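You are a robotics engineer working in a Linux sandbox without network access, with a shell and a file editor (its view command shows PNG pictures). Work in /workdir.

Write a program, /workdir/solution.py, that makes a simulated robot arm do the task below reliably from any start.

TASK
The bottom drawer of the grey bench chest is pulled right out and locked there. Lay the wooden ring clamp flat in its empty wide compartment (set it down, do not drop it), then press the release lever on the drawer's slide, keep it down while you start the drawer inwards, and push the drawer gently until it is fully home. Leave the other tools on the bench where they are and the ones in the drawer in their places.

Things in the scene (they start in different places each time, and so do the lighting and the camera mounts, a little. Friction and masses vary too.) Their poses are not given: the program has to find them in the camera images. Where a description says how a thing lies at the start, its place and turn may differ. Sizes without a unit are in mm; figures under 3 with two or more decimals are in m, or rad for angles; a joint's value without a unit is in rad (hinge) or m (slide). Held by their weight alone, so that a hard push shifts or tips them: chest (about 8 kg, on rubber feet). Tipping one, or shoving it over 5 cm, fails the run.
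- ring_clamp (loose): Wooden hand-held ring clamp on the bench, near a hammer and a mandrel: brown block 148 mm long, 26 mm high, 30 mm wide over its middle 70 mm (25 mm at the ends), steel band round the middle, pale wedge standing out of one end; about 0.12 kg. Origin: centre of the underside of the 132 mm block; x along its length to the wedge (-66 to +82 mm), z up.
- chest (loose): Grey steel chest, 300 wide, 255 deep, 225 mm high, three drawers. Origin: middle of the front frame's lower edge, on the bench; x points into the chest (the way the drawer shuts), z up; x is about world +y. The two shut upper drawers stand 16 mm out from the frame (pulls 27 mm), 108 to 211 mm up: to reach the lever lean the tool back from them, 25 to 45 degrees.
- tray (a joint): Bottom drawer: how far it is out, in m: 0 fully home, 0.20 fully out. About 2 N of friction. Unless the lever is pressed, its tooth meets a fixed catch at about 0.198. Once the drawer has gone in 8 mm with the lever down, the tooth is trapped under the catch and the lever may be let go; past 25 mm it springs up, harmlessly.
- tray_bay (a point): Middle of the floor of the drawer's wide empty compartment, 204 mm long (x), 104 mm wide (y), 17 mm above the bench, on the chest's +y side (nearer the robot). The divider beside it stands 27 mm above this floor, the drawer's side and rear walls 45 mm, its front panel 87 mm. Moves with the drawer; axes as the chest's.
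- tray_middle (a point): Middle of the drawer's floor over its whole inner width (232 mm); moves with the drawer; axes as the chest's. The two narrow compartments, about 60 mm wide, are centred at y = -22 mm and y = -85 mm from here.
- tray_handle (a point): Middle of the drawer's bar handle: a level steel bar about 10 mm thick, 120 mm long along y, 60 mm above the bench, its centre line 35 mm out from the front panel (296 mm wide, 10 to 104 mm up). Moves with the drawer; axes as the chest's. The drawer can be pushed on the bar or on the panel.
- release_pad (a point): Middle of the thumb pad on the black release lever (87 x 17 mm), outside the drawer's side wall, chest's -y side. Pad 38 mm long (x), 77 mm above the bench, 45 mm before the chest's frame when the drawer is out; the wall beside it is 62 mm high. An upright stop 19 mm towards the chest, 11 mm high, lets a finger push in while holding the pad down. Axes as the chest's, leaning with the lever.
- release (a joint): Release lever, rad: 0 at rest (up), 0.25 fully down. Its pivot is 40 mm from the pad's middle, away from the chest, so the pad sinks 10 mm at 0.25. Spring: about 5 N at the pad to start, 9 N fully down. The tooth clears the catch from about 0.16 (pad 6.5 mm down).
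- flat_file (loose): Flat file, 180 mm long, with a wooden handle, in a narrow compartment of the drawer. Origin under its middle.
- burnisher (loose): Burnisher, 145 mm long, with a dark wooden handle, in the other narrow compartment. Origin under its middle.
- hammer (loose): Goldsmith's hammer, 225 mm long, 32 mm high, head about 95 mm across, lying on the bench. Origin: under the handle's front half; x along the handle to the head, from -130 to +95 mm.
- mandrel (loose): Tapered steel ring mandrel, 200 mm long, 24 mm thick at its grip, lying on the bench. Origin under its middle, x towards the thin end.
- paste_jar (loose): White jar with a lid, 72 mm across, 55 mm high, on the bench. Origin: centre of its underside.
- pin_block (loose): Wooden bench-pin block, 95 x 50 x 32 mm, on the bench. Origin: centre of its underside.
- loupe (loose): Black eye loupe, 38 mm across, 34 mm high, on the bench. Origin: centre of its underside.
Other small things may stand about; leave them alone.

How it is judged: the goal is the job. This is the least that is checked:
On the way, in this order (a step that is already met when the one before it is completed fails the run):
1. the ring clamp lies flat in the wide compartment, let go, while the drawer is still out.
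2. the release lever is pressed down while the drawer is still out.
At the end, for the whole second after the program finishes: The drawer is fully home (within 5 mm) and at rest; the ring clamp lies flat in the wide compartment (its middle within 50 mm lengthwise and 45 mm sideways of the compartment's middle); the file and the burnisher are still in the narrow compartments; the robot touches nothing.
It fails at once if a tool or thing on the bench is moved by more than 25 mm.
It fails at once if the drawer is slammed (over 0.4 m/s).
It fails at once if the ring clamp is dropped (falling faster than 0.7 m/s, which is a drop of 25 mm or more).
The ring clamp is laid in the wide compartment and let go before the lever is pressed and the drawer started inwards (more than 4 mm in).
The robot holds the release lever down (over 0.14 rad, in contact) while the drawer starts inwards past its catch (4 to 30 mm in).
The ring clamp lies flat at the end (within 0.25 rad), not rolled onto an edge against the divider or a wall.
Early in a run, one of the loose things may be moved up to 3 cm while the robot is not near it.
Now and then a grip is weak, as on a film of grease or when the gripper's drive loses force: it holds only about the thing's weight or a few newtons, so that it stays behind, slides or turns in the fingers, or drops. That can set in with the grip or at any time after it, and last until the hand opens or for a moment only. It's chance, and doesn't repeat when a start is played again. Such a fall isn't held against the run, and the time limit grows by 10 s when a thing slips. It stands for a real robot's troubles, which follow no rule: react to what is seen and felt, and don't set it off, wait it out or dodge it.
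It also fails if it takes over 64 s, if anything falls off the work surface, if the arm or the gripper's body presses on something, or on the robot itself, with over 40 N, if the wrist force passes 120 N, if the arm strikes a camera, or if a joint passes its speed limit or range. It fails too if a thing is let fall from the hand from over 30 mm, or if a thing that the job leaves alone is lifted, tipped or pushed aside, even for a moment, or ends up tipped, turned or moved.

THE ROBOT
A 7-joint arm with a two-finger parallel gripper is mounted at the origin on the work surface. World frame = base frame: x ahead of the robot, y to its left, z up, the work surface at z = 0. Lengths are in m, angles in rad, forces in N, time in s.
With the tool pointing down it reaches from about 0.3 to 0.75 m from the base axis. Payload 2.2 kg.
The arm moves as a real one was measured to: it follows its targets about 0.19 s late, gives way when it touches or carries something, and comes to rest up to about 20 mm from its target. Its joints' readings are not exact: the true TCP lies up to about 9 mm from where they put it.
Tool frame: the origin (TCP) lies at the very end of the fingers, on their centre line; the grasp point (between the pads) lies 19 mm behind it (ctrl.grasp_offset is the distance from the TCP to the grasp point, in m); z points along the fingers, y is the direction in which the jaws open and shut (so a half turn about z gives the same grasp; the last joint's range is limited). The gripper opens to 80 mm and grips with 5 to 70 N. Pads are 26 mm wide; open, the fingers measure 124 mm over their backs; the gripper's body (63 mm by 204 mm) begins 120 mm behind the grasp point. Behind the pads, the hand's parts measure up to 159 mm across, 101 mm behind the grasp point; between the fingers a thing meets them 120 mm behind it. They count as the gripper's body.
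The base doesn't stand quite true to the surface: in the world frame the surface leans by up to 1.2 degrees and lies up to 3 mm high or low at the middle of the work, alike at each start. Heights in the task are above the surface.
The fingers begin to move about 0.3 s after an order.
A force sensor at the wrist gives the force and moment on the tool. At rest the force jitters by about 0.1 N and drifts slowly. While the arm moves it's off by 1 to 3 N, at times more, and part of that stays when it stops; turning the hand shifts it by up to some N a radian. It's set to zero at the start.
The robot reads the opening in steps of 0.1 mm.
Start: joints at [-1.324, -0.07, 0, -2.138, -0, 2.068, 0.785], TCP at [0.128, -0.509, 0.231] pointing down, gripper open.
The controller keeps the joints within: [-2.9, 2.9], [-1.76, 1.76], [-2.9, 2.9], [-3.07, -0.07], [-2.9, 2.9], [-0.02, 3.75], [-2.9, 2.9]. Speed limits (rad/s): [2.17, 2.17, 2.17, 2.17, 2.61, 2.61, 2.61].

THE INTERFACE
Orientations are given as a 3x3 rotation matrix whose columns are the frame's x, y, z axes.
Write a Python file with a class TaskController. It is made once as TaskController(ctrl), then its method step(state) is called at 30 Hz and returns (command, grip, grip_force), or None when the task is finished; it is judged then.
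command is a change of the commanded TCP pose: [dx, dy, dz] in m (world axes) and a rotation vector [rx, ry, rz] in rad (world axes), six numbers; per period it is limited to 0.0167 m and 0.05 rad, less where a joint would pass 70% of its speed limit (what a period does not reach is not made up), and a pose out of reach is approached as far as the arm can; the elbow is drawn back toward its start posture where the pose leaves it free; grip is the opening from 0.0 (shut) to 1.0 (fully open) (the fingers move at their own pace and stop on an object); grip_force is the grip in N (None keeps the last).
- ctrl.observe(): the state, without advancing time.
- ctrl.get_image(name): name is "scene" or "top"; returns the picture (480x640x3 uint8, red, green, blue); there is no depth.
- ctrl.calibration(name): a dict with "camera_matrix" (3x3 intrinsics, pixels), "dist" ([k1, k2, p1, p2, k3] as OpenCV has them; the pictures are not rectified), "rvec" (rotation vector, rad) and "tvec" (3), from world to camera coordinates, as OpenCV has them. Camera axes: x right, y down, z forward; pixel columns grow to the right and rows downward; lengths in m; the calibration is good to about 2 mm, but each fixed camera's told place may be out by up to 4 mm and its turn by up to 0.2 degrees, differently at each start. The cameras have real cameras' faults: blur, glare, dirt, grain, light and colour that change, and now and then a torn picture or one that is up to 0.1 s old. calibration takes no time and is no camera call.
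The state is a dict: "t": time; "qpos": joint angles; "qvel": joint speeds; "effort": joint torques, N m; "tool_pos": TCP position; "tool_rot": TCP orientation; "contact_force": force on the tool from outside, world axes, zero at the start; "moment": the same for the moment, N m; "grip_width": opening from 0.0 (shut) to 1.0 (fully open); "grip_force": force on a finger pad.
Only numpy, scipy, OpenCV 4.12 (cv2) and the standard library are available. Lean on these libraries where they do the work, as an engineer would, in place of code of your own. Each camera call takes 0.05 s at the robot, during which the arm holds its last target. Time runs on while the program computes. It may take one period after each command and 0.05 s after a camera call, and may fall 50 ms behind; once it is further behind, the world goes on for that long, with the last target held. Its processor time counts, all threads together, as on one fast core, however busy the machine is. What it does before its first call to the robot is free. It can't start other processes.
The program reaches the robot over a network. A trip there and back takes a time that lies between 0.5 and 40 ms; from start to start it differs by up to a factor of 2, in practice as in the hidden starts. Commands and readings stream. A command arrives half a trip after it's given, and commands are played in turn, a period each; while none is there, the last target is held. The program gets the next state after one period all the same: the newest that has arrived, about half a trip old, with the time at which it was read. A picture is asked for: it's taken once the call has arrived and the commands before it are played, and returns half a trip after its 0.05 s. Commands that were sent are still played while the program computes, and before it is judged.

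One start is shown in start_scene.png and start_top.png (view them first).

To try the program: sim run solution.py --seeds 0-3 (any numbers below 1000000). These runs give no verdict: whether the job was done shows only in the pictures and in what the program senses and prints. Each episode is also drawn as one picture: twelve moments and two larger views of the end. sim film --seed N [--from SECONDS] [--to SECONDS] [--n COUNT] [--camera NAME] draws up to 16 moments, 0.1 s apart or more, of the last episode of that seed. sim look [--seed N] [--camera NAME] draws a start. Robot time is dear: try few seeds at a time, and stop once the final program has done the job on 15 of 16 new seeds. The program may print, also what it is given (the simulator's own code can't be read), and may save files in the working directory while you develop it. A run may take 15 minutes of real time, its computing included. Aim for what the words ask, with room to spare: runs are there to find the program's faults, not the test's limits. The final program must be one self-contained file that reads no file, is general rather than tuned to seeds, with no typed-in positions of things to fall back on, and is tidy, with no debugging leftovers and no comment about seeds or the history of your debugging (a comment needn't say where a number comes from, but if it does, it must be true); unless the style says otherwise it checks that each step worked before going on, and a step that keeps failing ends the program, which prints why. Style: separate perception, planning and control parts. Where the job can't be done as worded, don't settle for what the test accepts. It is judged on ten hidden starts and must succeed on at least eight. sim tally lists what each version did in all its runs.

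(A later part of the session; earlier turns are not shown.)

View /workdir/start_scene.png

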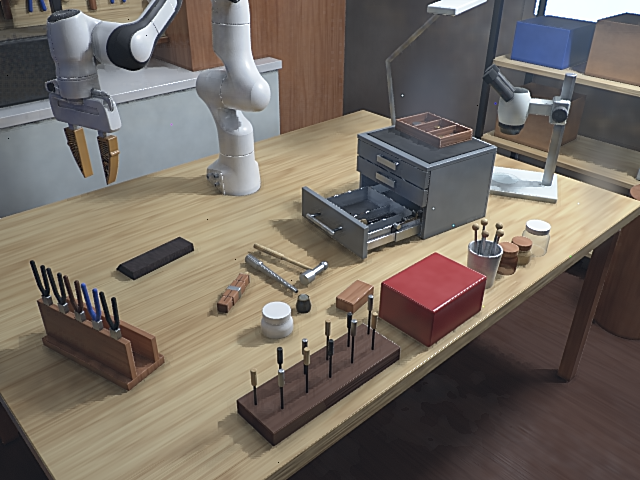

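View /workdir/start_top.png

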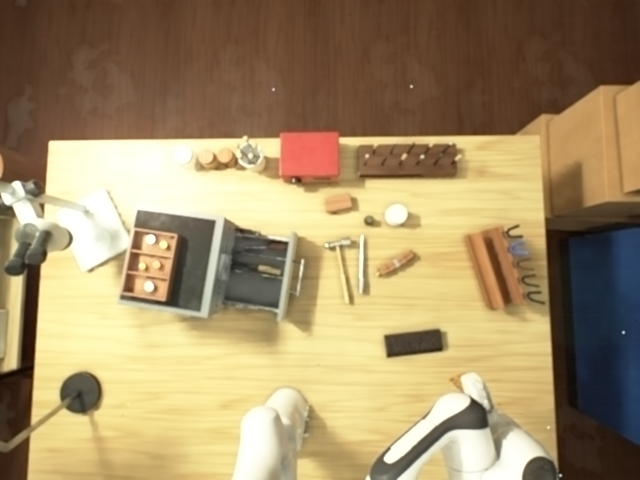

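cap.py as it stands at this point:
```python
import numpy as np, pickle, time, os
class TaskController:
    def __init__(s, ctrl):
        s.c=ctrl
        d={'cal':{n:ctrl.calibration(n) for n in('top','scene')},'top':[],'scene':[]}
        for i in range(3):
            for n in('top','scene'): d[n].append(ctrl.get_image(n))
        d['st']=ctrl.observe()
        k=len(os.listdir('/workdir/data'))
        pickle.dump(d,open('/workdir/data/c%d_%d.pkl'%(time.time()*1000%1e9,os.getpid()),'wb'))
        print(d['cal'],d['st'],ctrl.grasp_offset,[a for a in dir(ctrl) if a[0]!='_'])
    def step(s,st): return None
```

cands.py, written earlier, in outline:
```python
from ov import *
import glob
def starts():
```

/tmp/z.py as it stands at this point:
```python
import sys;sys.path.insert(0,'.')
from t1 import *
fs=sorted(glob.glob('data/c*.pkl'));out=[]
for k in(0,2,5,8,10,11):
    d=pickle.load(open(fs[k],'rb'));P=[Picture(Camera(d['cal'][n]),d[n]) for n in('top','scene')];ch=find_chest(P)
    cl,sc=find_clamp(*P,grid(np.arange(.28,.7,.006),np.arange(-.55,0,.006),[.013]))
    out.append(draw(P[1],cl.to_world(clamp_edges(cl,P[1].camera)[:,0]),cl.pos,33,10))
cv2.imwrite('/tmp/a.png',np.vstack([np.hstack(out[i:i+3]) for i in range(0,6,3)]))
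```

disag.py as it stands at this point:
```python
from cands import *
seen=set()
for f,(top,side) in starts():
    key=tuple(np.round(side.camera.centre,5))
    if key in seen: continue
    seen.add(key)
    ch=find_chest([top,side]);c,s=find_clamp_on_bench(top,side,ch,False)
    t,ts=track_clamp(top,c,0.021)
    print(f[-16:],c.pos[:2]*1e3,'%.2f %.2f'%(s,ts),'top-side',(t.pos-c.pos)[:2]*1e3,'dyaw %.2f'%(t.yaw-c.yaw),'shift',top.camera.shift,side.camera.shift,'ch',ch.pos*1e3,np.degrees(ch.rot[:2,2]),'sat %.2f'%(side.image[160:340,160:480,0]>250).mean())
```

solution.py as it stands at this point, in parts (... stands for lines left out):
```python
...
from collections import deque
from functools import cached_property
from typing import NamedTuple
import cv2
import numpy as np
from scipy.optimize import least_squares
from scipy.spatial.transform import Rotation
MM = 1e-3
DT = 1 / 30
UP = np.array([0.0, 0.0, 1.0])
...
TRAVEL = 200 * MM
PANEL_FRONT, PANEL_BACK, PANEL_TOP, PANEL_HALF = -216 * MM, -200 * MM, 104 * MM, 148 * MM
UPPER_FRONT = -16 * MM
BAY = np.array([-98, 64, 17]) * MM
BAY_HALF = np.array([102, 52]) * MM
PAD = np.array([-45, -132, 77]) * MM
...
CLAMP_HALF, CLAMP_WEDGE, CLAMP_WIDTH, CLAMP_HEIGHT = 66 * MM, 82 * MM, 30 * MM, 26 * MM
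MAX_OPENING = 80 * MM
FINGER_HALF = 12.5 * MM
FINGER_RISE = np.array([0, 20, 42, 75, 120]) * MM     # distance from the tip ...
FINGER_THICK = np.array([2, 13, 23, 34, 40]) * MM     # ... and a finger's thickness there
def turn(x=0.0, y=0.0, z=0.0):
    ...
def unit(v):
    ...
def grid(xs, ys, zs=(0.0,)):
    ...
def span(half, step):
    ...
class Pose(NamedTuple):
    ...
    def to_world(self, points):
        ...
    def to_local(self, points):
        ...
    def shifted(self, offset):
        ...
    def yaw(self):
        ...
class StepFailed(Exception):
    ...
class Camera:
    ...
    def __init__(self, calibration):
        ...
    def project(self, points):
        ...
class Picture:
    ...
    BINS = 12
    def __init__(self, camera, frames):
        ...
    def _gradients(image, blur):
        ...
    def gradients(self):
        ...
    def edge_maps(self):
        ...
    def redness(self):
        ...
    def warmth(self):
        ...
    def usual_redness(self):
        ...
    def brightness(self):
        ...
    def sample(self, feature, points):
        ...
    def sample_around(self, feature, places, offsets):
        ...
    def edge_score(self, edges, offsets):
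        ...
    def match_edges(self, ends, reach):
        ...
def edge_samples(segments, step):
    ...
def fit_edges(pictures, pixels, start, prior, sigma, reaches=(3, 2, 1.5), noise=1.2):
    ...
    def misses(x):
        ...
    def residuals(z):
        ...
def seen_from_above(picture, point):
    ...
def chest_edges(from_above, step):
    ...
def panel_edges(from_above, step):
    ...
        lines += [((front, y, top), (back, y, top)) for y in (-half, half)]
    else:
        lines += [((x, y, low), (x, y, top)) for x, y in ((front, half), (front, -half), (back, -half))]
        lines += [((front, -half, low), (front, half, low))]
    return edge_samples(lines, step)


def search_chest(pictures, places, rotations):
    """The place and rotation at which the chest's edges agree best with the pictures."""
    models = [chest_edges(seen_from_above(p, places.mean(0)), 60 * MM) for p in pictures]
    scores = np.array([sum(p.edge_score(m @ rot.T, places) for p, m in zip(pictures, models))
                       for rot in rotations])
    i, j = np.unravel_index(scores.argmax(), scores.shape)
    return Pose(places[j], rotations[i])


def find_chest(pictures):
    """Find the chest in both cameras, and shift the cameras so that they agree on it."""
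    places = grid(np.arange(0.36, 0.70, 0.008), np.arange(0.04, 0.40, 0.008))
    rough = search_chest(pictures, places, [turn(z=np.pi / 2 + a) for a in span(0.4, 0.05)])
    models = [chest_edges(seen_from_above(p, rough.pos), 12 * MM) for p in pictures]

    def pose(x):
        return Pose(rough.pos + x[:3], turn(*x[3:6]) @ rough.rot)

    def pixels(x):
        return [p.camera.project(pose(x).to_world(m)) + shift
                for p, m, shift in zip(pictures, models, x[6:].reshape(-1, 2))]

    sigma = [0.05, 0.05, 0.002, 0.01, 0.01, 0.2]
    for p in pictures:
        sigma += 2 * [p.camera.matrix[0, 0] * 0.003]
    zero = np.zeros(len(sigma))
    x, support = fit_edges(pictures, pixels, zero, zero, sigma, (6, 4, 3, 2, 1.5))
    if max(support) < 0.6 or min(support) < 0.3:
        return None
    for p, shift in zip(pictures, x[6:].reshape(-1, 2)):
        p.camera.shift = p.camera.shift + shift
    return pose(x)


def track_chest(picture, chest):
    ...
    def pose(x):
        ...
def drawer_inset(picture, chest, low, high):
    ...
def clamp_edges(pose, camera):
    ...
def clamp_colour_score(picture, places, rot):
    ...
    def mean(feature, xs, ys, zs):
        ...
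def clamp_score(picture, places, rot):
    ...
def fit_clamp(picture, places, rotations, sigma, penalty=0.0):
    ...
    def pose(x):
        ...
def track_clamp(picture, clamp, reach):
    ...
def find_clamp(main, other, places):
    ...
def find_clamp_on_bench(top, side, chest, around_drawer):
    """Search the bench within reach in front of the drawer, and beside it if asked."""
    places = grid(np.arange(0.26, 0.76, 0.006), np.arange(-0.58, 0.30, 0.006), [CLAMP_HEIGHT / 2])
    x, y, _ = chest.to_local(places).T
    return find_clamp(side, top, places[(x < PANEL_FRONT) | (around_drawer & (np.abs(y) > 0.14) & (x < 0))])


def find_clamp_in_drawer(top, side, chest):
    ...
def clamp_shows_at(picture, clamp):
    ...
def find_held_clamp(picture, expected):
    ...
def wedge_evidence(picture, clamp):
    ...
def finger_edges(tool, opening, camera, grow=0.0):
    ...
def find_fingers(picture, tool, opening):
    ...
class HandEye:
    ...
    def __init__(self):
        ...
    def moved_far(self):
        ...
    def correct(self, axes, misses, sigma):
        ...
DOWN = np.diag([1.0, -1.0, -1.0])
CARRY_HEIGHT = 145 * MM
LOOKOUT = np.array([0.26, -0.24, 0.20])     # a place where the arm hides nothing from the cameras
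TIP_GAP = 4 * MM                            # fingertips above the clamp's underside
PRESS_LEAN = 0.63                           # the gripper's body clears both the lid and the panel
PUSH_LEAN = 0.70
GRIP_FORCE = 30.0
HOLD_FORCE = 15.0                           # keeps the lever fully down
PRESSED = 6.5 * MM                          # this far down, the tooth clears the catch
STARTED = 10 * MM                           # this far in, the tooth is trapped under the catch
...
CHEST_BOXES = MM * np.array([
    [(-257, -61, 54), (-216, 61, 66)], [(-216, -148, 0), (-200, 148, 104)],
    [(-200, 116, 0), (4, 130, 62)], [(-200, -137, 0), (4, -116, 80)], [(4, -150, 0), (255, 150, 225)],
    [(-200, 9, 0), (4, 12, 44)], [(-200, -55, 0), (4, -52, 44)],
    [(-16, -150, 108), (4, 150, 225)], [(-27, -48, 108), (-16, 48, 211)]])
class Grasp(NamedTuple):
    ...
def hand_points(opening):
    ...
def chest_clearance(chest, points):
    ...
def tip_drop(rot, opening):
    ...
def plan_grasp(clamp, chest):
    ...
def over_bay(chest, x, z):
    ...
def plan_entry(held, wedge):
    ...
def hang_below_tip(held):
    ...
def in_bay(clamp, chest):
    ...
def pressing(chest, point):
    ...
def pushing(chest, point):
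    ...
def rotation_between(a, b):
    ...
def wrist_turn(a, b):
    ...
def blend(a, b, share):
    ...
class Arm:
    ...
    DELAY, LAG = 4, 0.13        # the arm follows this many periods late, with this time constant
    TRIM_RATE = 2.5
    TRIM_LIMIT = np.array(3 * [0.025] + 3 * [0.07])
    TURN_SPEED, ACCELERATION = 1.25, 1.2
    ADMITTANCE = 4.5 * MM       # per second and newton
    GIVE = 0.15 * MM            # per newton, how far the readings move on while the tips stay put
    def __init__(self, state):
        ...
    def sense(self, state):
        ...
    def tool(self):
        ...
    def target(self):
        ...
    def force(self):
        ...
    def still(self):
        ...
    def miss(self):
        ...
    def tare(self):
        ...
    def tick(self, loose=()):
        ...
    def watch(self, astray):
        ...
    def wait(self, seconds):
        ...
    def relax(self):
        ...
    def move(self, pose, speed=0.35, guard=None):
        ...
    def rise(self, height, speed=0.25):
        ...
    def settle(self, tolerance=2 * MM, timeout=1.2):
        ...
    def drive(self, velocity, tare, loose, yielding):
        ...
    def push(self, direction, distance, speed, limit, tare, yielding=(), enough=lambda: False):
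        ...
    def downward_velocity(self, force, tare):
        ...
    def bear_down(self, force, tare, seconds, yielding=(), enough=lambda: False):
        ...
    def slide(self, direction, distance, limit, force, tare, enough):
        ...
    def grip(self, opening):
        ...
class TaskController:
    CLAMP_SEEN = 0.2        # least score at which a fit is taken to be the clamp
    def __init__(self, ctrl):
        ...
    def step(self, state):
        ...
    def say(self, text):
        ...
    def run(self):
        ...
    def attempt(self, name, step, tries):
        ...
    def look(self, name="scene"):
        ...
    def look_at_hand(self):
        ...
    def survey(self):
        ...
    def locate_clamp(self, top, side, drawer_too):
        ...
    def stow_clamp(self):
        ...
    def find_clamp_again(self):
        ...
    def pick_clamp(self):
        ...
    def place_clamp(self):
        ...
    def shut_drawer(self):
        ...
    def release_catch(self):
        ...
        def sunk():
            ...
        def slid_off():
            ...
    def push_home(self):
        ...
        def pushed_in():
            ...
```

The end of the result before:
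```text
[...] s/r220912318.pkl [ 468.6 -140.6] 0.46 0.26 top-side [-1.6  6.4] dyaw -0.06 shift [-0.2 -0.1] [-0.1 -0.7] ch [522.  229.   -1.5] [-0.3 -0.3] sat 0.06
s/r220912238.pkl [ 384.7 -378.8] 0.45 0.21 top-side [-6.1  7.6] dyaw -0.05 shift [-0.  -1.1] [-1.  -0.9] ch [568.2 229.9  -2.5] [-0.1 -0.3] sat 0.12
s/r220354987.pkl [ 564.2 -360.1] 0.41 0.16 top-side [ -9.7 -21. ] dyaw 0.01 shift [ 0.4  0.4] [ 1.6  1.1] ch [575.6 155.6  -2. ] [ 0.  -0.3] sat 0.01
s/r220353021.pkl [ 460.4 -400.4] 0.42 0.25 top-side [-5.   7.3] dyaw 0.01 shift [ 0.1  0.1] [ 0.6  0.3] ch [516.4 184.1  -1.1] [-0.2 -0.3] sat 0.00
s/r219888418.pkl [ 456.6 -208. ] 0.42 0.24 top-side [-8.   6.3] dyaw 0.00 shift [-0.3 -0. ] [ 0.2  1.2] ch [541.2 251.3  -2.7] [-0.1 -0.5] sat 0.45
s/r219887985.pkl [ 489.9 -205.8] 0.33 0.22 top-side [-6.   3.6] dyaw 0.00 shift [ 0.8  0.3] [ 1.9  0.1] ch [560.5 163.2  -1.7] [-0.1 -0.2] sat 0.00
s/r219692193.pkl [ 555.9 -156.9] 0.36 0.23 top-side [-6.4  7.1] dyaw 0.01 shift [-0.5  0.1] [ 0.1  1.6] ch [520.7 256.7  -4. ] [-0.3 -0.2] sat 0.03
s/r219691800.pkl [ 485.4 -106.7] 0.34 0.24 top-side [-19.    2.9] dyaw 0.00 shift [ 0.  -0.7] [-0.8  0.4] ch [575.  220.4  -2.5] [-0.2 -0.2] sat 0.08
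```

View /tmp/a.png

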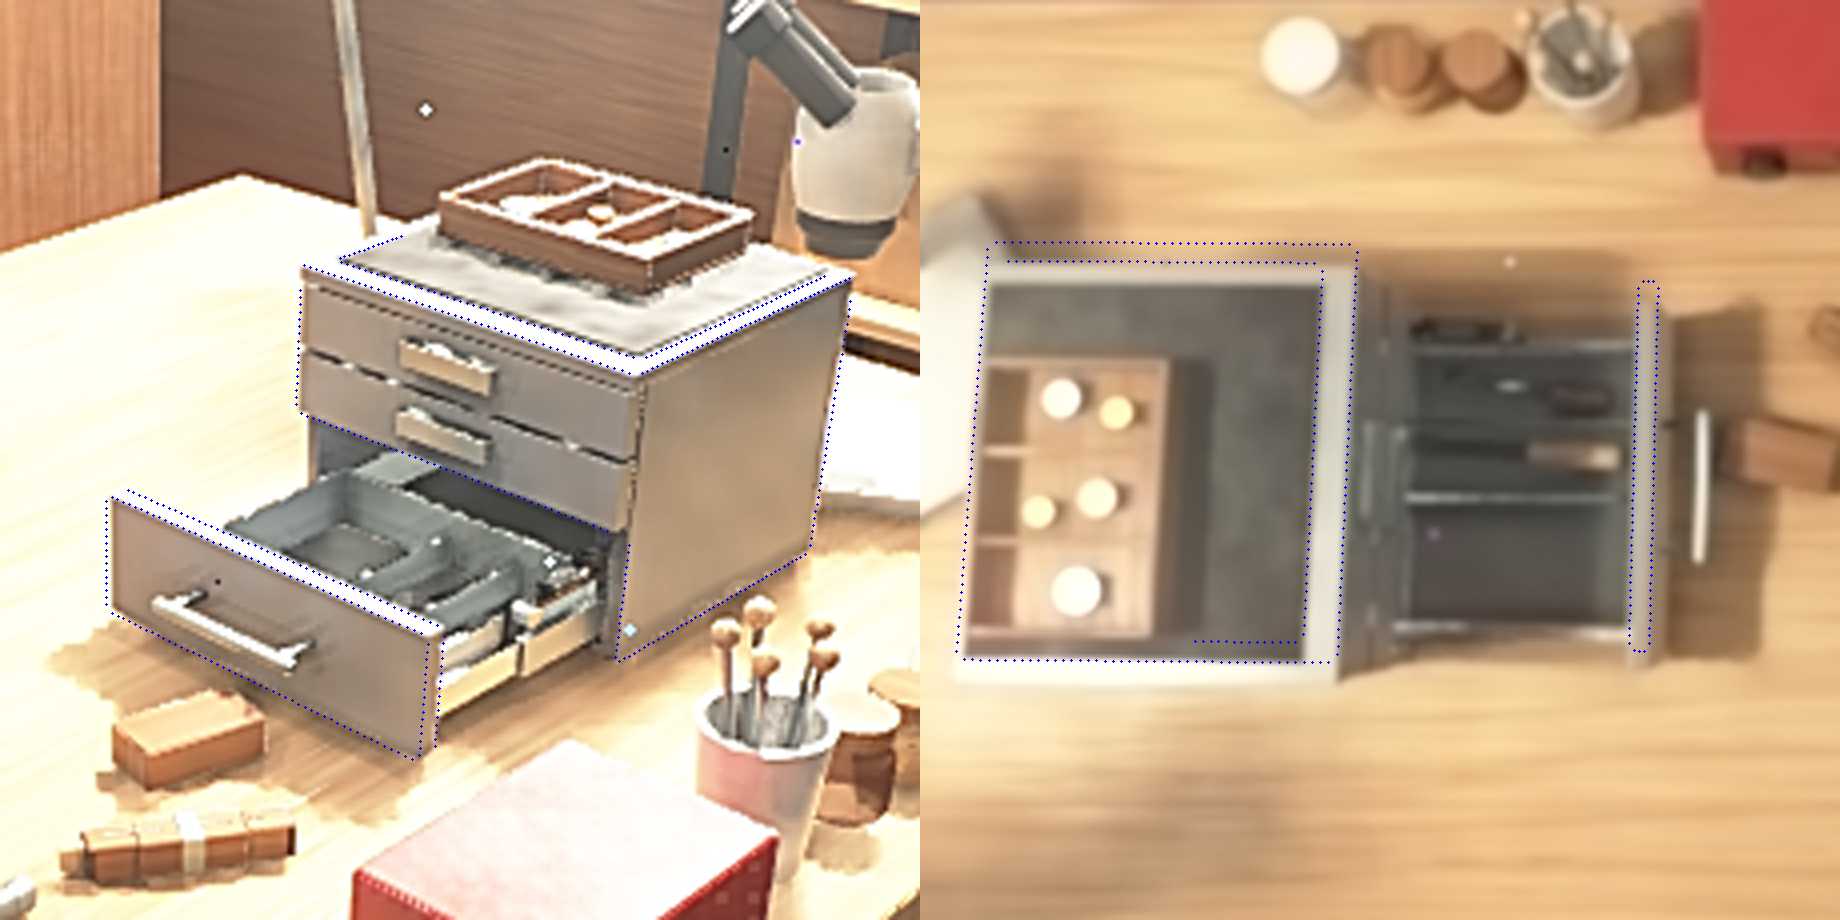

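```bash
cd /workdir && python3 - <<'E'
import cv2,glob,numpy as np
out=[]
for s in range(100,116):
    im=cv2.imread(glob.glob('pics/film_*_%d.png'%s)[0]).astype(np.float32)
    a,b=im[0:225,0:300],im[450:675,900:1200]
    a,b=[cv2.GaussianBlur(np.log(x+20),(0,0),.7) for x in(a,b)];a,b=[x-cv2.GaussianBlur(x,(0,0),5) for x in(a,b)]
    d=np.clip(128+(b-a).mean(2)*300,0,255).astype(np.uint8)[95:185,50:250]
    d=cv2.resize(d,None,fx=2.3,fy=2.3);cv2.putText(d,str(s),(3,14),0,.5,255);out.append(d)
cv2.imwrite('/tmp/a.png',np.vstack([np.hstack(out[i:i+4]) for i in range(0,16,4)]))
E
sim film --seed 110 --from 5 --to 21 --n 8 --camera scene
```

View /tmp/a.png

```text
picture: /workdir/pics/part_0_110.png
```

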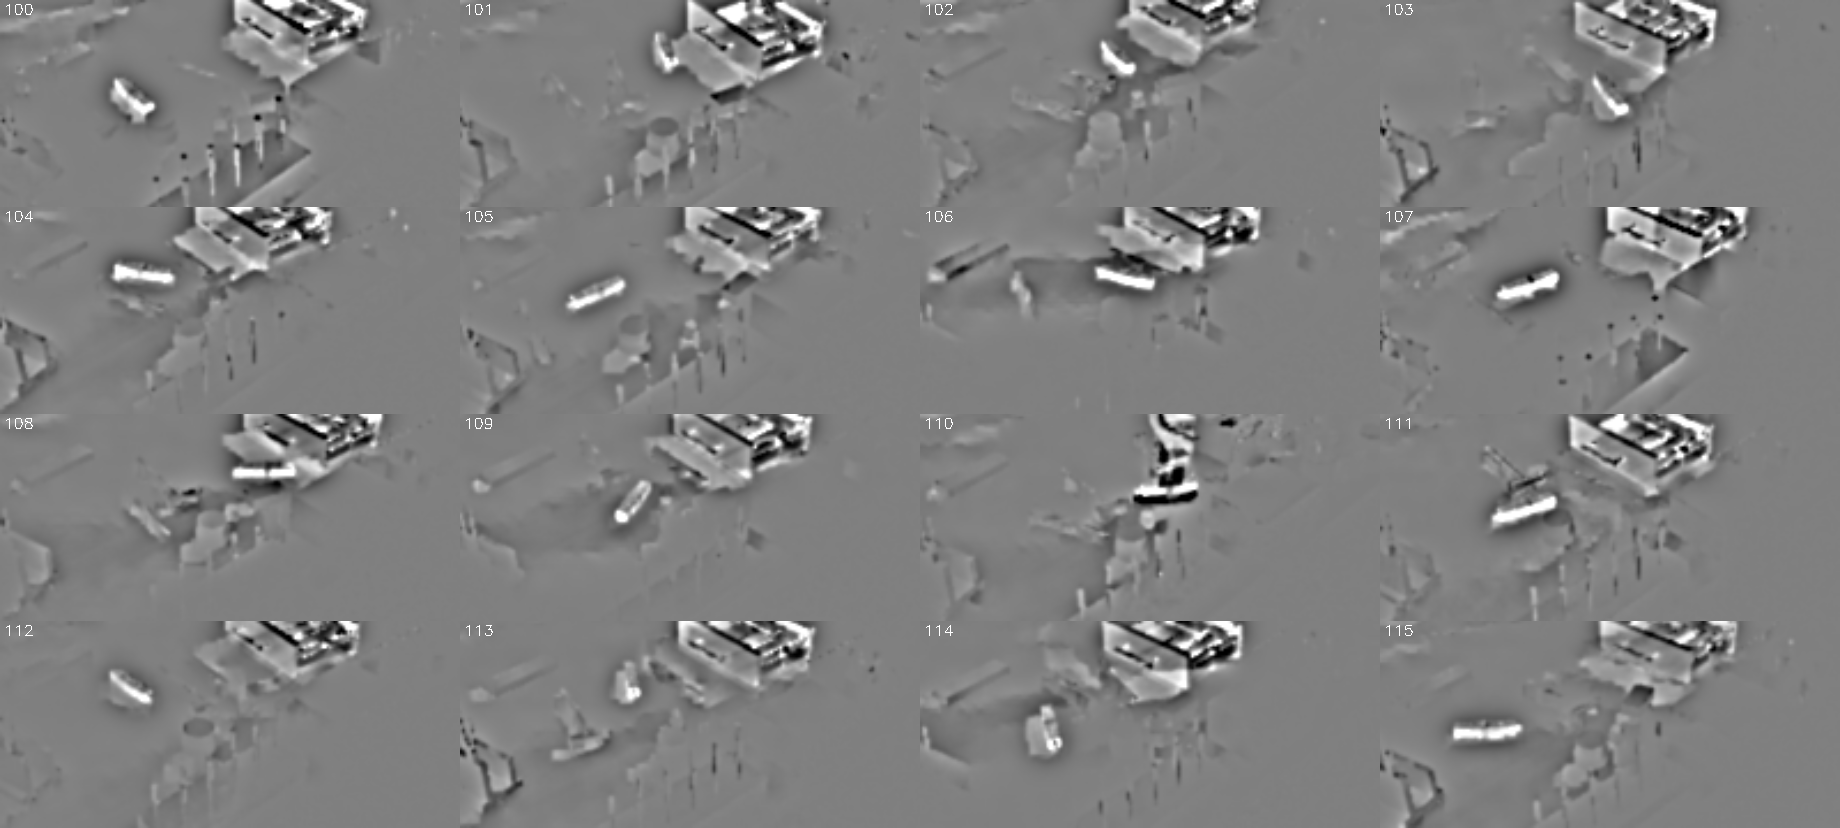

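```bash
cd /workdir && sim film --seed 111 --from 0 --to 14 --n 15 --camera scene; sim run cap.py --seeds 111 | head -1; ls pics | grep part
```

```text
picture: /workdir/pics/part_1_111.png
seed 111: ran (1.76 s)
part_0_110.png
part_1_111.png
```

View /workdir/pics/part_1_111.png

```bash
cd /workdir && python3 - <<'E'
from cands import *
import cv2
f=sorted(glob.glob('data/c*.pkl'))[-1]
d=pickle.load(open(f,'rb'));top,side=[Picture(Camera(d['cal'][n]),d[n]) for n in('top','scene')]
ch=find_chest([top,side]);c,s=find_clamp_on_bench(top,side,ch,False);print(f,c.pos*1e3,c.yaw,s,top.camera.shift,side.camera.shift)
o=[draw(p,[c.to_world(clamp_edges(c,p.camera)[:,0])],c.pos,half=60,k=5) for p in(side,top)]
im=cv2.imread('pics/film_75_111.png')
for p,x0 in((side,600),(top,0)):
    e=cv2.resize(im[675:,x0:x0+600],(640,480));q=Picture(p.camera,[e[...,::-1].copy()]*3);o.append(draw(q,[],c.pos,half=60,k=5))
sheet(o,2)
E
```

View /tmp/a.png

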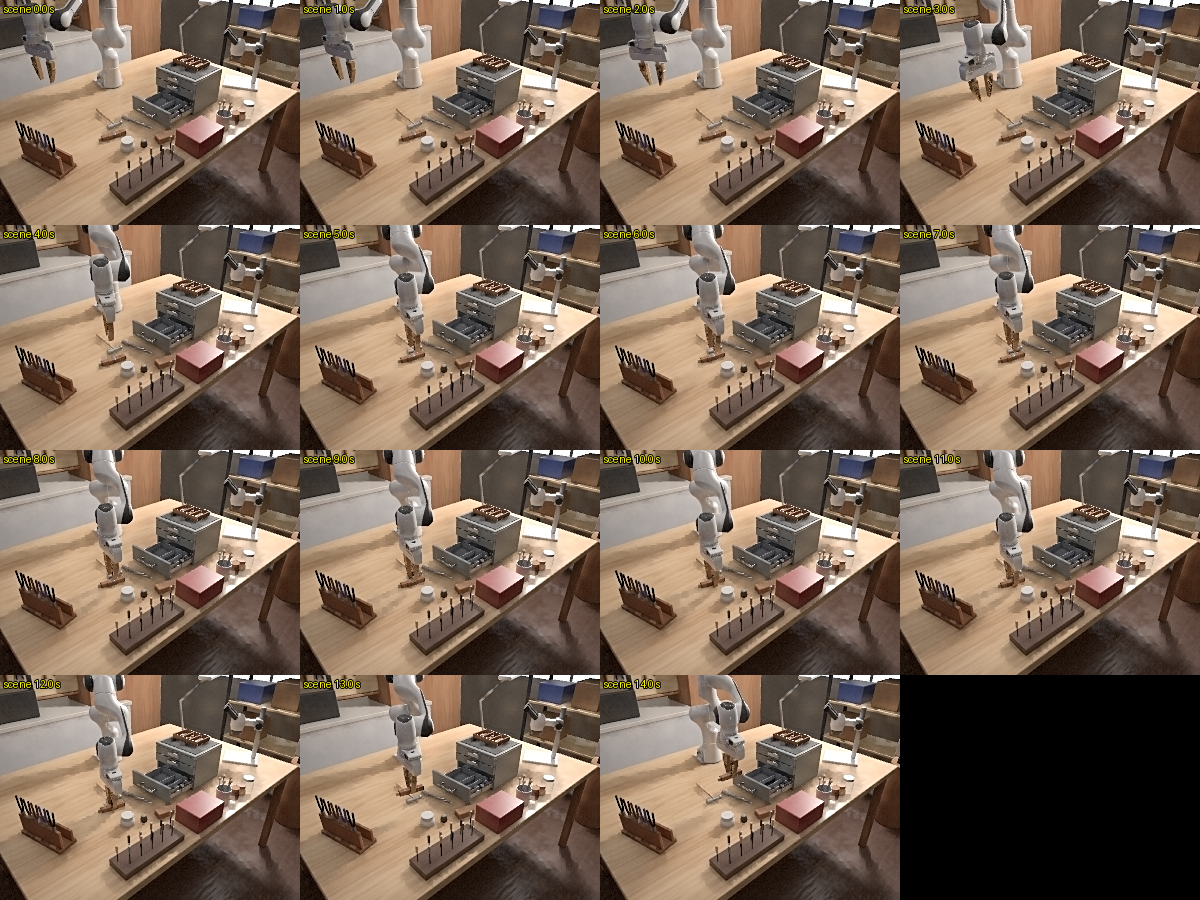

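```text
data/c222102121_21092.pkl [ 527.5 -365.9   13. ] 1.3624211239162363 0.439577 [ 0.6 -0.7] [ 0.2 -0.2]
```

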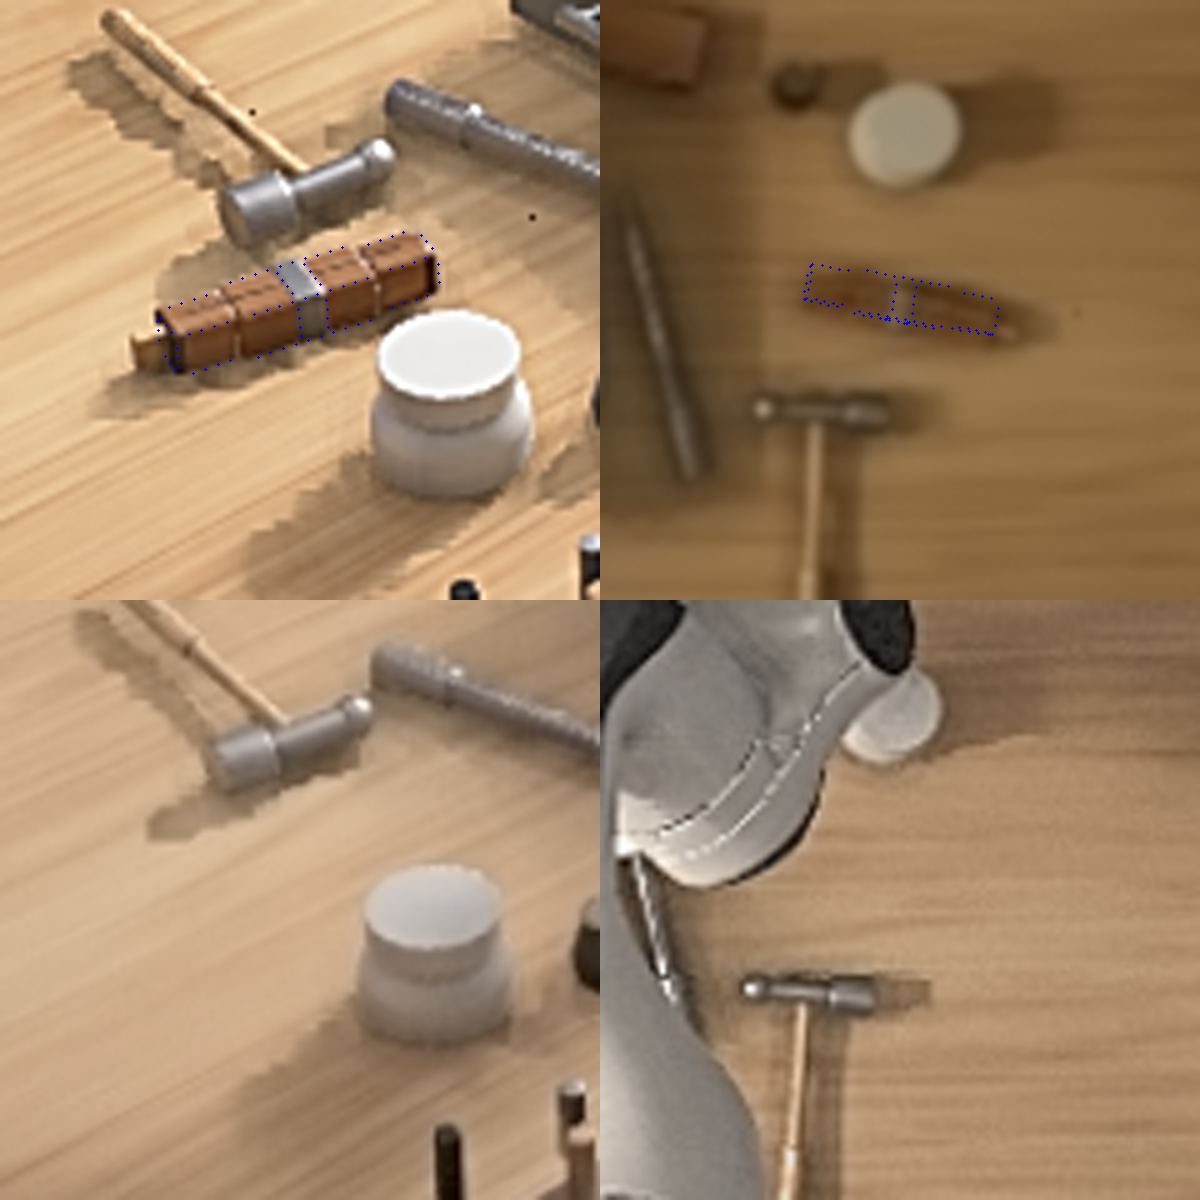

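```bash
cd /workdir && cat > clut.py <<'E'
from cands import *
import time
out=[];seen=set()
def clutter(p):
    bench=cv2.log(cv2.medianBlur(p.image.astype(np.uint8),51).astype(np.float32)+20)
    d=cv2.GaussianBlur(p.log-bench,(0,0),0.8)
    warm,red,br=d[...,0]-d[...,2],d@np.float32([1,-1.25,.25]),d[...,1]
    return warm,red,br
for f,(top,side) in starts():
    key=tuple(np.round(side.camera.centre,5))
    if key in seen: continue
    seen.add(key)
    u=top.camera.project(np.array([.52,-.22,0])).round().astype(int);sl=np.s_[u[1]-60:u[1]+60,u[0]-75:u[0]+75]
    t=time.time();w,r,b=clutter(top)
    ims=[top.image[sl][...,::-1]]+[np.repeat((128+m[sl]*k)[...,None],3,2) for m,k in((w,300),(r,800),(b,200))]
    out.append(cv2.resize(np.clip(np.hstack(ims),0,255).astype(np.uint8),None,fx=1.6,fy=1.6))
print(time.time()-t)
sheet(out[:14],2)
E
python3 clut.py
```

View /tmp/a.png

```text
1.3284742832183838
```

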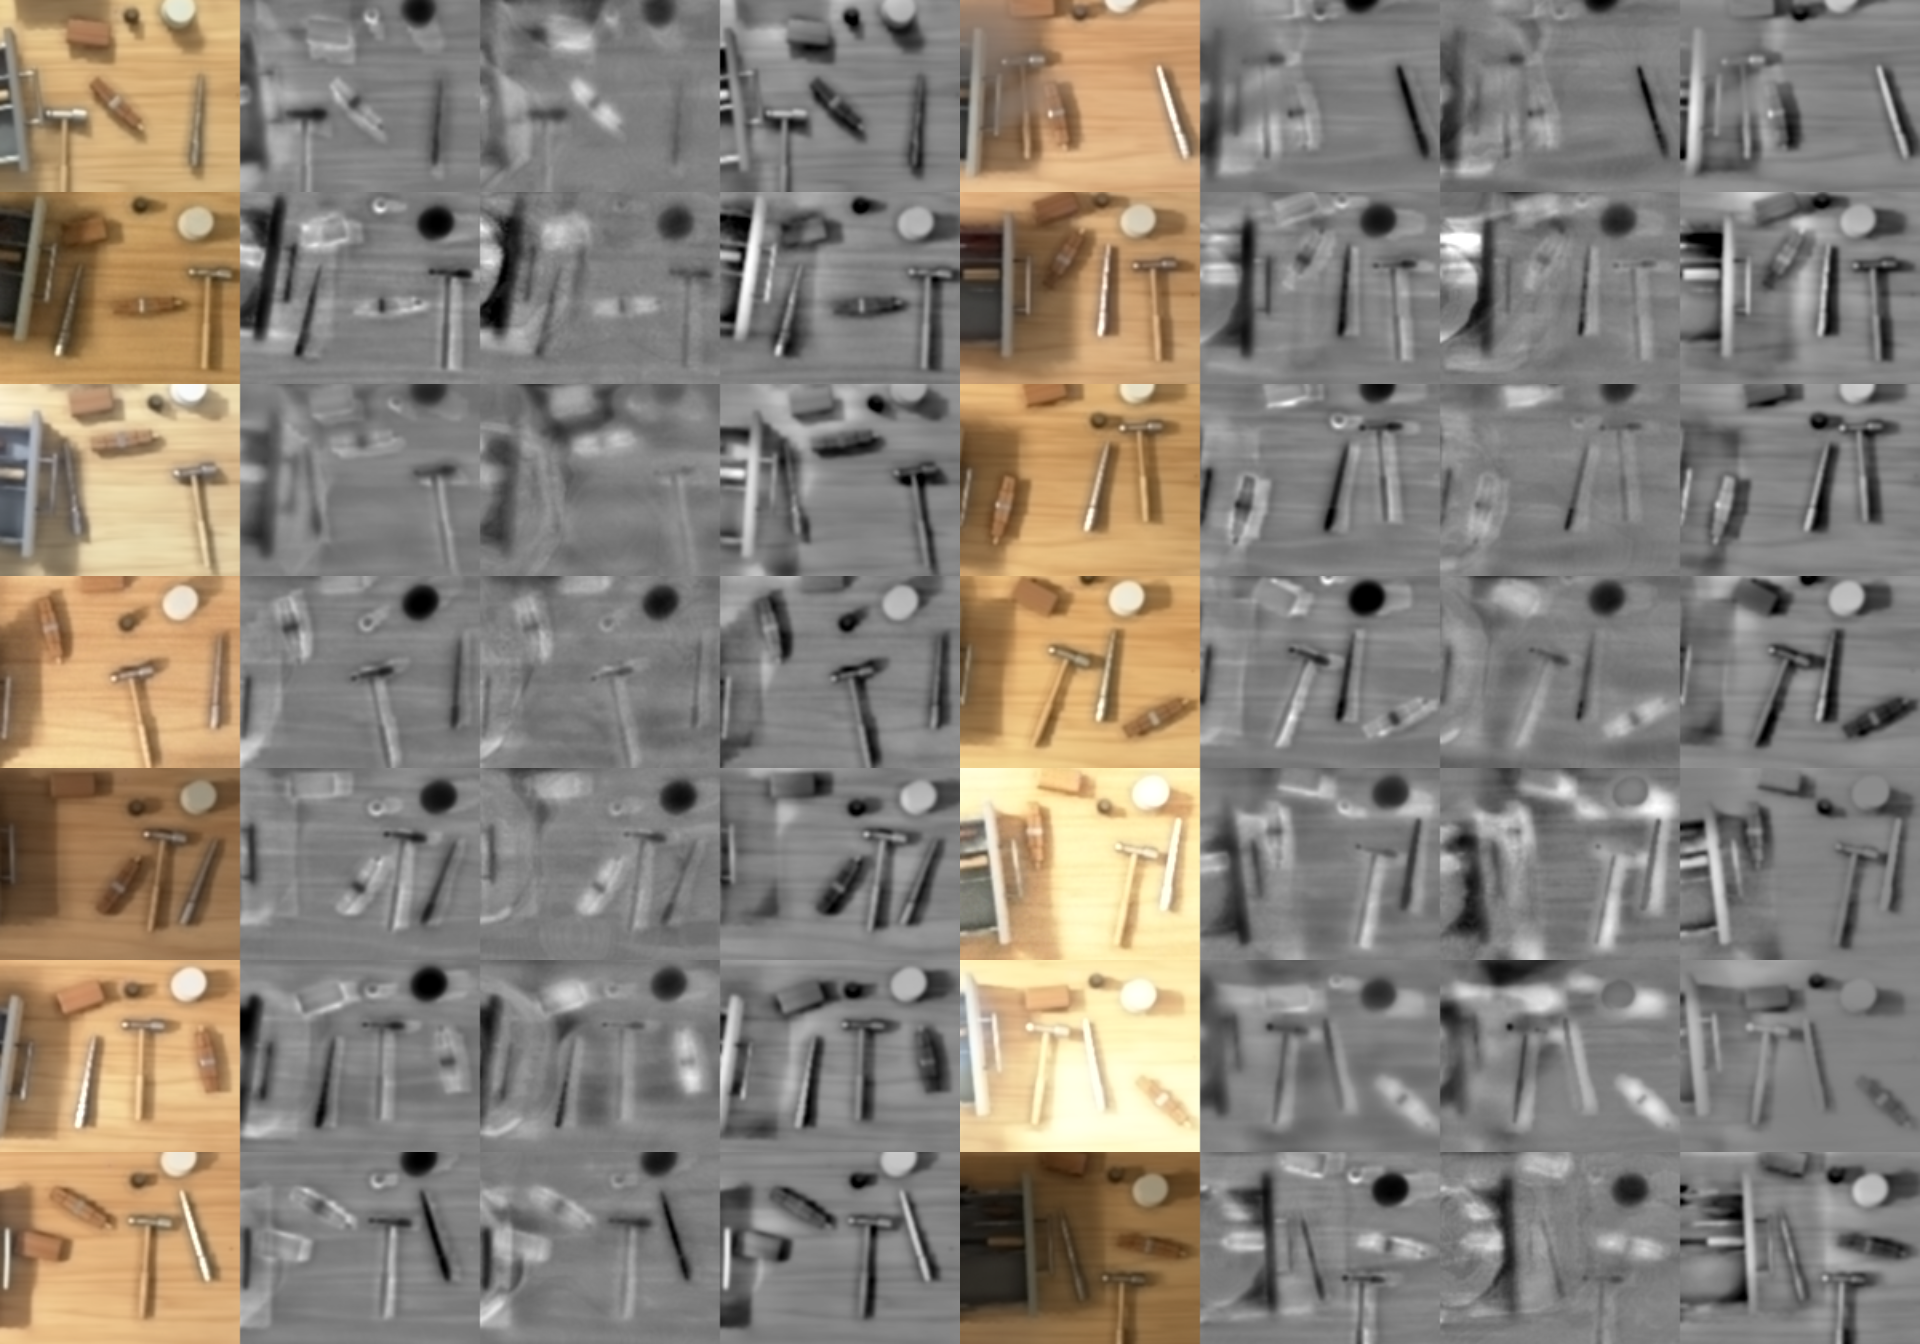

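```bash
cd /workdir && cp solution.py v19.py && python3 - <<'E'
s=open('solution.py').read()
def rep(a,b):
    global s
    assert s.count(a)==1,(s.count(a),a); s=s.replace(a,b)
rep('''def search_chest(pictures, places, rotations):
    """The place and rotation at which the chest's edges agree best with the pictures."""
    models = [chest_edges(seen_from_above(p, places.mean(0)), 60 * MM) for p in pictures]''',
'''def search_chest(pictures, places, rotations, step=60 * MM):
    """The place and rotation at which the chest's edges agree best with the pictures."""
    models = [chest_edges(seen_from_above(p, places.mean(0)), step) for p in pictures]''')
rep('''    models = [chest_edges(seen_from_above(p, rough.pos), 12 * MM) for p in pictures]

    def pose(x):
        return Pose(rough.pos + x[:3], turn(*x[3:6]) @ rough.rot)
''','''    # The cameras can disagree by more than the width of the lid's rim, so each also looks alone.
    nearby = rough.pos + grid(span(0.028, 0.002), span(0.028, 0.002))
    alone = [search_chest([p], nearby, [turn(z=a) @ rough.rot for a in span(0.04, 0.02)], 25 * MM)
             for p in pictures]
    rough = alone[0]
    shifts = [p.camera.project(own.pos) - p.camera.project(rough.pos) for p, own in zip(pictures, alone)]
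    models = [chest_edges(seen_from_above(p, rough.pos), 12 * MM) for p in pictures]

    def pose(x):
        return Pose(rough.pos + x[:3], turn(*x[3:6]) @ rough.rot)
''')
rep('''    sigma = [0.05, 0.05, 0.002, 0.01, 0.01, 0.2]''','''    sigma = [0.05, 0.05, 0.003, 0.01, 0.01, 0.2]''')
rep('''    zero = np.zeros(len(sigma))
    x, support = fit_edges(pictures, pixels, zero, zero, sigma, (6, 4, 3, 2, 1.5))''',
'''    start = np.concatenate([np.zeros(6), *shifts])
    x, support = fit_edges(pictures, pixels, start, np.zeros_like(start), sigma, (4, 3, 2, 1.5))''')
rep('''    places = grid(np.arange(0.26, 0.76, 0.006), np.arange(-0.58, 0.30, 0.006), [CLAMP_HEIGHT / 2])
    x, y, _ = chest.to_local(places).T
''','''    places = grid(np.arange(0.26, 0.76, 0.006), np.arange(-0.58, 0.30, 0.006))
    x, y, z = chest.to_local(places).T
    places[:, 2] = CLAMP_HEIGHT / 2 - z         # the bench is the plane that the chest stands on
''')
open('solution.py','w').write(s)
E
sim run cap.py --seeds 200-219 | grep -c ran; sed -i "s/t,ts=track_clamp(top,c,0.021)/t,ts=track_clamp(top,c,0.009)/" disag.py; python3 disag.py
```

```text
20
6527147_1044.pkl [ 503.3 -211.2] 0.45 0.25 top-side [ 4.1  1. ] dyaw 0.00 shift [-0.4  0.1] [-0.1  1.2] ch [487.1 204.   -1.3] [-0.3 -0.6] sat 0.01
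6529920_1045.pkl [ 480. -167.] 0.40 0.11 top-side [-0.9 -5.8] dyaw -0.24 shift [ 0.  -0.6] [-0.8 -3. ] ch [509.  205.4  -1.7] [-0.1 -0.3] sat 0.12
6561095_1665.pkl [ 484.4 -265.5] 0.43 0.25 top-side [-10.8   1.7] dyaw -0.05 shift [ 0.3 -1. ] [-0.7 -1.5] ch [576.8 183.1  -2.9] [-0.3 -0.2] sat 0.09
6563823_1666.pkl [ 580.1 -176. ] 0.28 0.20 top-side [-1.9 -0.9] dyaw 0.01 shift [ 0.4 -0.7] [-0.5  0.1] ch [517.5 146.   -4.1] [-0.2 -0.1] sat 0.06
6564694_1664.pkl [ 608.5 -220.9] 0.35 0.22 top-side [ 0.2  0.7] dyaw -0.01 shift [ 0.3 -0.5] [-0.8 -0.5] ch [525.8 174.1  -3.7] [-0.1 -0.1] sat 0.04
6564953_1663.pkl [458.2 -51.6] 0.35 0.22 top-side [-1.6  0.9] dyaw -0.01 shift [ 0.1 -0.6] [-0.3 -2.4] ch [506.5 273.3  -4.3] [-0.2 -0.2] sat 0.11
6581863_2855.pkl [616.2 -63.6] 0.38 0.22 top-side [-1.  -1.2] dyaw -0.02 shift [ 0.1 -0.1] [ 0.3 -0.6] ch [456.5 271.3  -4.4] [-0.4 -0.3] sat 0.14
6585114_2858.pkl [ 426.4 -373.3] 0.33 0.26 top-side [ 3.9  1.1] dyaw 0.00 shift [ 0.1  0.2] [ 1.1 -2.1] ch [527.  269.5  -5.7] [-0.2 -0.1] sat 0.00
6586123_2861.pkl [ 470.1 -213.2] 0.34 0.28 top-side [ 0.3  0.3] dyaw -0.02 shift [ 0.3 -0.2] [ 0.6  1.7] ch [516.1 261.1  -3.6] [-0.1 -0.2] sat 0.34
6587743_2864.pkl [ 590.2 -119.6] 0.35 0.17 top-side [ 1.5 -0.8] dyaw -0.07 shift [ 0.3 -0.9] [-1.  -1.2] ch [481.7 166.4  -1.2] [-0.2 -0.3] sat 0.05
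6601396_4013.pkl [ 512.4 -407.3] 0.46 0.22 top-side [-3.2 -0.7] dyaw -0.06 shift [ 0.5 -0.3] [ 0.8 -1. ] ch [509.1 230.9  -4.9] [-0.4 -0.2] sat 0.04
6604228_4050.pkl [ 423.9 -391.5] 0.50 0.20 top-side [ 1.6 -0.1] dyaw -0.02 shift [-0.1 -0.1] [-0.2  0.1] ch [521.2 210.4  -2.9] [-0.1 -0.3] sat 0.02
960662_20117.pkl [ 626.1 -141.9] 0.38 0.13 top-side [-0.1 10. ] dyaw 0.10 shift [ 0.4  0.7] [ 2.8  1.9] ch [501.4 271.3  -7.9] [-0.1 -0.2] sat 0.58
102121_21092.pkl [ 524.  -363.5] 0.44 0.27 top-side [-6.4  2.4] dyaw -0.05 shift [ 0.7 -0.8] [ 0.1 -0.6] ch [518.3 101.1  -3.7] [-0.2 -0.1] sat 0.01
215191_21475.pkl [ 468.7 -267.9] 0.46 0.25 top-side [-2.   3.2] dyaw 0.01 shift [ 0.2 -0.2] [ 0.3 -0.3] ch [569.1 150.9  -2.7] [-0.3 -0.2] sat 0.01
215306_21478.pkl [ 400.8 -481.7] 0.43 0.30 top-side [-0.8  4.7] dyaw 0.01 shift [ 0.3 -0.5] [-0.3  1.4] ch [544.3 142.9  -4.5] [-0.1  0. ] sat 0.01
215710_21479.pkl [627.3 -72.7] 0.19 0.23 top-side [ 0.1  1.7] dyaw 0.05 shift [-0.4 -0.1] [-0.   0.8] ch [543.8 260.5  -5. ] [-0.1 -0.3] sat 0.62
216253_21477.pkl [ 402.4 -154.1] 0.47 0.29 top-side [ 3.9  1.4] dyaw 0.00 shift [ 0.3  0.4] [ 1.6  0.6] ch [474.9 233.   -3.5] [-0.2 -0.2] sat 0.01
234499_22668.pkl [ 619.9 -344.8] 0.42 0.27 top-side [-2.4  0.6] dyaw -0.04 shift [-0.1 -0.1] [ 0.2 -1.7] ch [507.4 254.5  -5.6] [-0.2 -0.2] sat 0.06
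234862_22677.pkl [ 554.8 -408.3] 0.26 0.20 top-side [ 5.2  8.2] dyaw -0.01 shift [ 0.3  0.1] [ 1.3 -0.1] ch [546.5 205.2  -2.8] [-0.2 -0.2] sat 0.16
234978_22671.pkl [ 445.8 -483.1] 0.32 0.21 top-side [-0.4  5.1] dyaw 0.02 shift [-0.1 -0.4] [-0.5 -1.6] ch [529.5 148.8  -2. ] [-0.2 -0.2] sat 0.33
235869_22674.pkl [ 443.2 -500.6] 0.48 0.27 top-side [ 0.3  2.7] dyaw 0.00 shift [ 0.1 -0.4] [-0.1  0.2] ch [528.4 187.1  -3.2] [-0.2 -0.4] sat 0.02
250118_23860.pkl [ 403.2 -176.6] 0.34 0.22 top-side [-1.   5.4] dyaw 0.01 shift [ 0.4  0.5] [ 2.  -1.5] ch [551.9 159.5  -2.9] [-0.3 -0.2] sat 0.03
251038_23863.pkl [ 557.6 -365.1] 0.28 0.27 top-side [ 0.8 -0.5] dyaw 0.01 shift [ 0.5 -0. ] [ 1.  -2.9] ch [534.4 175.5  -3.1] [-0.4 -0.2] sat 0.00
251493_23865.pkl [ 434.2 -487.9] 0.40 0.26 top-side [-0.3 -0.1] dyaw 0.03 shift [ 0.7 -0.7] [ 0.4 -2.2] ch [559.7 219.9  -3.6] [-0.3 -0.3] sat 0.15
251654_23870.pkl [ 511.2 -205.2] 0.46 0.17 top-side [ 0.3  2.3] dyaw 0.00 shift [-0.1 -0.1] [ 0.   0.2] ch [457.8 246.8  -5.2] [-0.  -0.1] sat 0.02
267459_25053.pkl [ 585.3 -328.7] 0.40 0.18 top-side [ 0.8  4.5] dyaw 0.04 shift [ 0.3 -0.2] [ 0.6 -1.3] ch [555.4 234.2  -4.1] [-0.2 -0.1] sat 0.01
268405_25056.pkl [ 422.1 -401.9] 0.41 0.20 top-side [ 1.6  2. ] dyaw -0.02 shift [-0.3  0.3] [ 0.3  2.3] ch [527.  207.6  -4.3] [-0.1 -0.1] sat 0.02
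269200_25059.pkl [ 563.8 -258.5] 0.27 0.17 top-side [-2.8  0.8] dyaw 0.04 shift [ 0.3  0.2] [ 0.7 -0.4] ch [545.5 110.2  -3.9] [-0.2 -0.1] sat 0.01
269650_25062.pkl [ 399.6 -402.7] 0.34 0.22 top-side [-1.9  3.1] dyaw -0.02 shift [ 0.7  0.2] [ 1.5 -0.3] ch [472.1 156.6  -1.9] [-0.1 -0.3] sat 0.06
285302_26246.pkl [ 560.1 -409.6] 0.38 0.21 top-side [-0.6  2.2] dyaw -0.05 shift [-0.5 -0.5] [-1.7 -0.5] ch [534.8 201.1  -0.7] [-0.2 -0.3] sat 0.01
286084_26252.pkl [ 460.1 -472.6] 0.36 0.19 top-side [-1.9  0.7] dyaw -0.01 shift [ 0.6 -0.4] [ 0.8 -2.8] ch [492.1 247.   -2. ] [-0.3 -0.2] sat 0.02
287029_26249.pkl [ 422.3 -434.7] 0.42 0.18 top-side [ 4.7  4.4] dyaw -0.00 shift [-0.1 -0.2] [ 0.5 -0.8] ch [533.8 232.8  -4.5] [-0.1 -0.3] sat 0.21
287140_26255.pkl [ 542.4 -293. ] 0.20 0.21 top-side [-0.9  1.9] dyaw 0.04 shift [ 0.6 -0.5] [ 0.5  0.4] ch [529.8 204.1  -3.5] [-0.  -0.2] sat 0.50
s/r221239749.pkl [ 559.1 -180.2] 0.37 0.23 top-side [ 2.5  9.9] dyaw 0.07 shift [ 0.5 -0.4] [ 0.1 -1.5] ch [500.2 218.7  -4.3] [-0.2 -0.2] sat 0.16
s/r221239744.pkl [527.  -62.8] 0.28 0.20 top-side [-1.   2.7] dyaw 0.02 shift [-0.6 -0.4] [-1.5 -2.2] ch [545.8 273.9  -3.1] [-0.4 -0.2] sat 0.00
s/r220999527.pkl [ 585.5 -330.3] 0.39 0.19 top-side [ 0.1 -1.4] dyaw 0.04 shift [ 0.1 -0. ] [ 0.7  0.4] ch [469.1 229.6  -3.8] [-0.2 -0.2] sat 0.00
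s/r220999263.pkl [ 403.6 -504. ] 0.46 0.21 top-side [-2.8  3.3] dyaw -0.02 shift [ 1.  -0.7] [ 0.7 -0.6] ch [576.4 144.6  -2.5] [-0.3 -0.2] sat 0.01
s/r220912318.pkl [ 464.4 -136.9] 0.46 0.26 top-side [ 3.2  2.4] dyaw -0.05 shift [-0.3 -0. ] [-0.1 -1. ] ch [522.3 229.1  -2.5] [-0.3 -0.3] sat 0.06
s/r220912238.pkl [ 377.4 -374.3] 0.45 0.21 top-side [ 0.6  1.3] dyaw -0.01 shift [-0.  -1.1] [-1.1 -1.7] ch [568.6 230.1  -5.1] [-0.2 -0.2] sat 0.12
s/r220354987.pkl [ 559.9 -356.7] 0.41 0.15 top-side [ 1.8 -8.2] dyaw 0.02 shift [ 0.3  0.4] [ 1.5  0.5] ch [576.2 155.7  -3.7] [-0.  -0.2] sat 0.01
s/r220353021.pkl [ 455.2 -397.2] 0.42 0.25 top-side [ 0.4  3. ] dyaw 0.01 shift [ 0.1  0.1] [ 0.6  0.1] ch [516.5 184.1  -1.8] [-0.2 -0.3] sat 0.00
s/r219888418.pkl [ 449.3 -201.9] 0.42 0.24 top-side [-1.  -0.6] dyaw -0.00 shift [-0.3 -0.1] [ 0.1  0.4] ch [541.8 251.5  -5.2] [-0.2 -0.4] sat 0.45
s/r219887985.pkl [ 486.2 -202.4] 0.33 0.21 top-side [-2.5  0.2] dyaw 0.01 shift [ 0.8  0.3] [ 1.9 -0.3] ch [560.6 163.5  -3.1] [-0.1 -0.2] sat 0.00
s/r219692193.pkl [ 551.2 -152. ] 0.36 0.23 top-side [-1.  2.] dyaw 0.01 shift [-0.5  0.1] [-0.   0.7] ch [521.3 256.9  -7. ] [-0.4 -0.1] sat 0.03
s/r219691800.pkl [ 481.1 -103. ] 0.34 0.24 top-side [-14.7  -0.5] dyaw -0.01 shift [ 0.  -0.7] [-0.9 -0.3] ch [575.3 220.6  -4.6] [-0.3 -0.1] sat 0.08
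```

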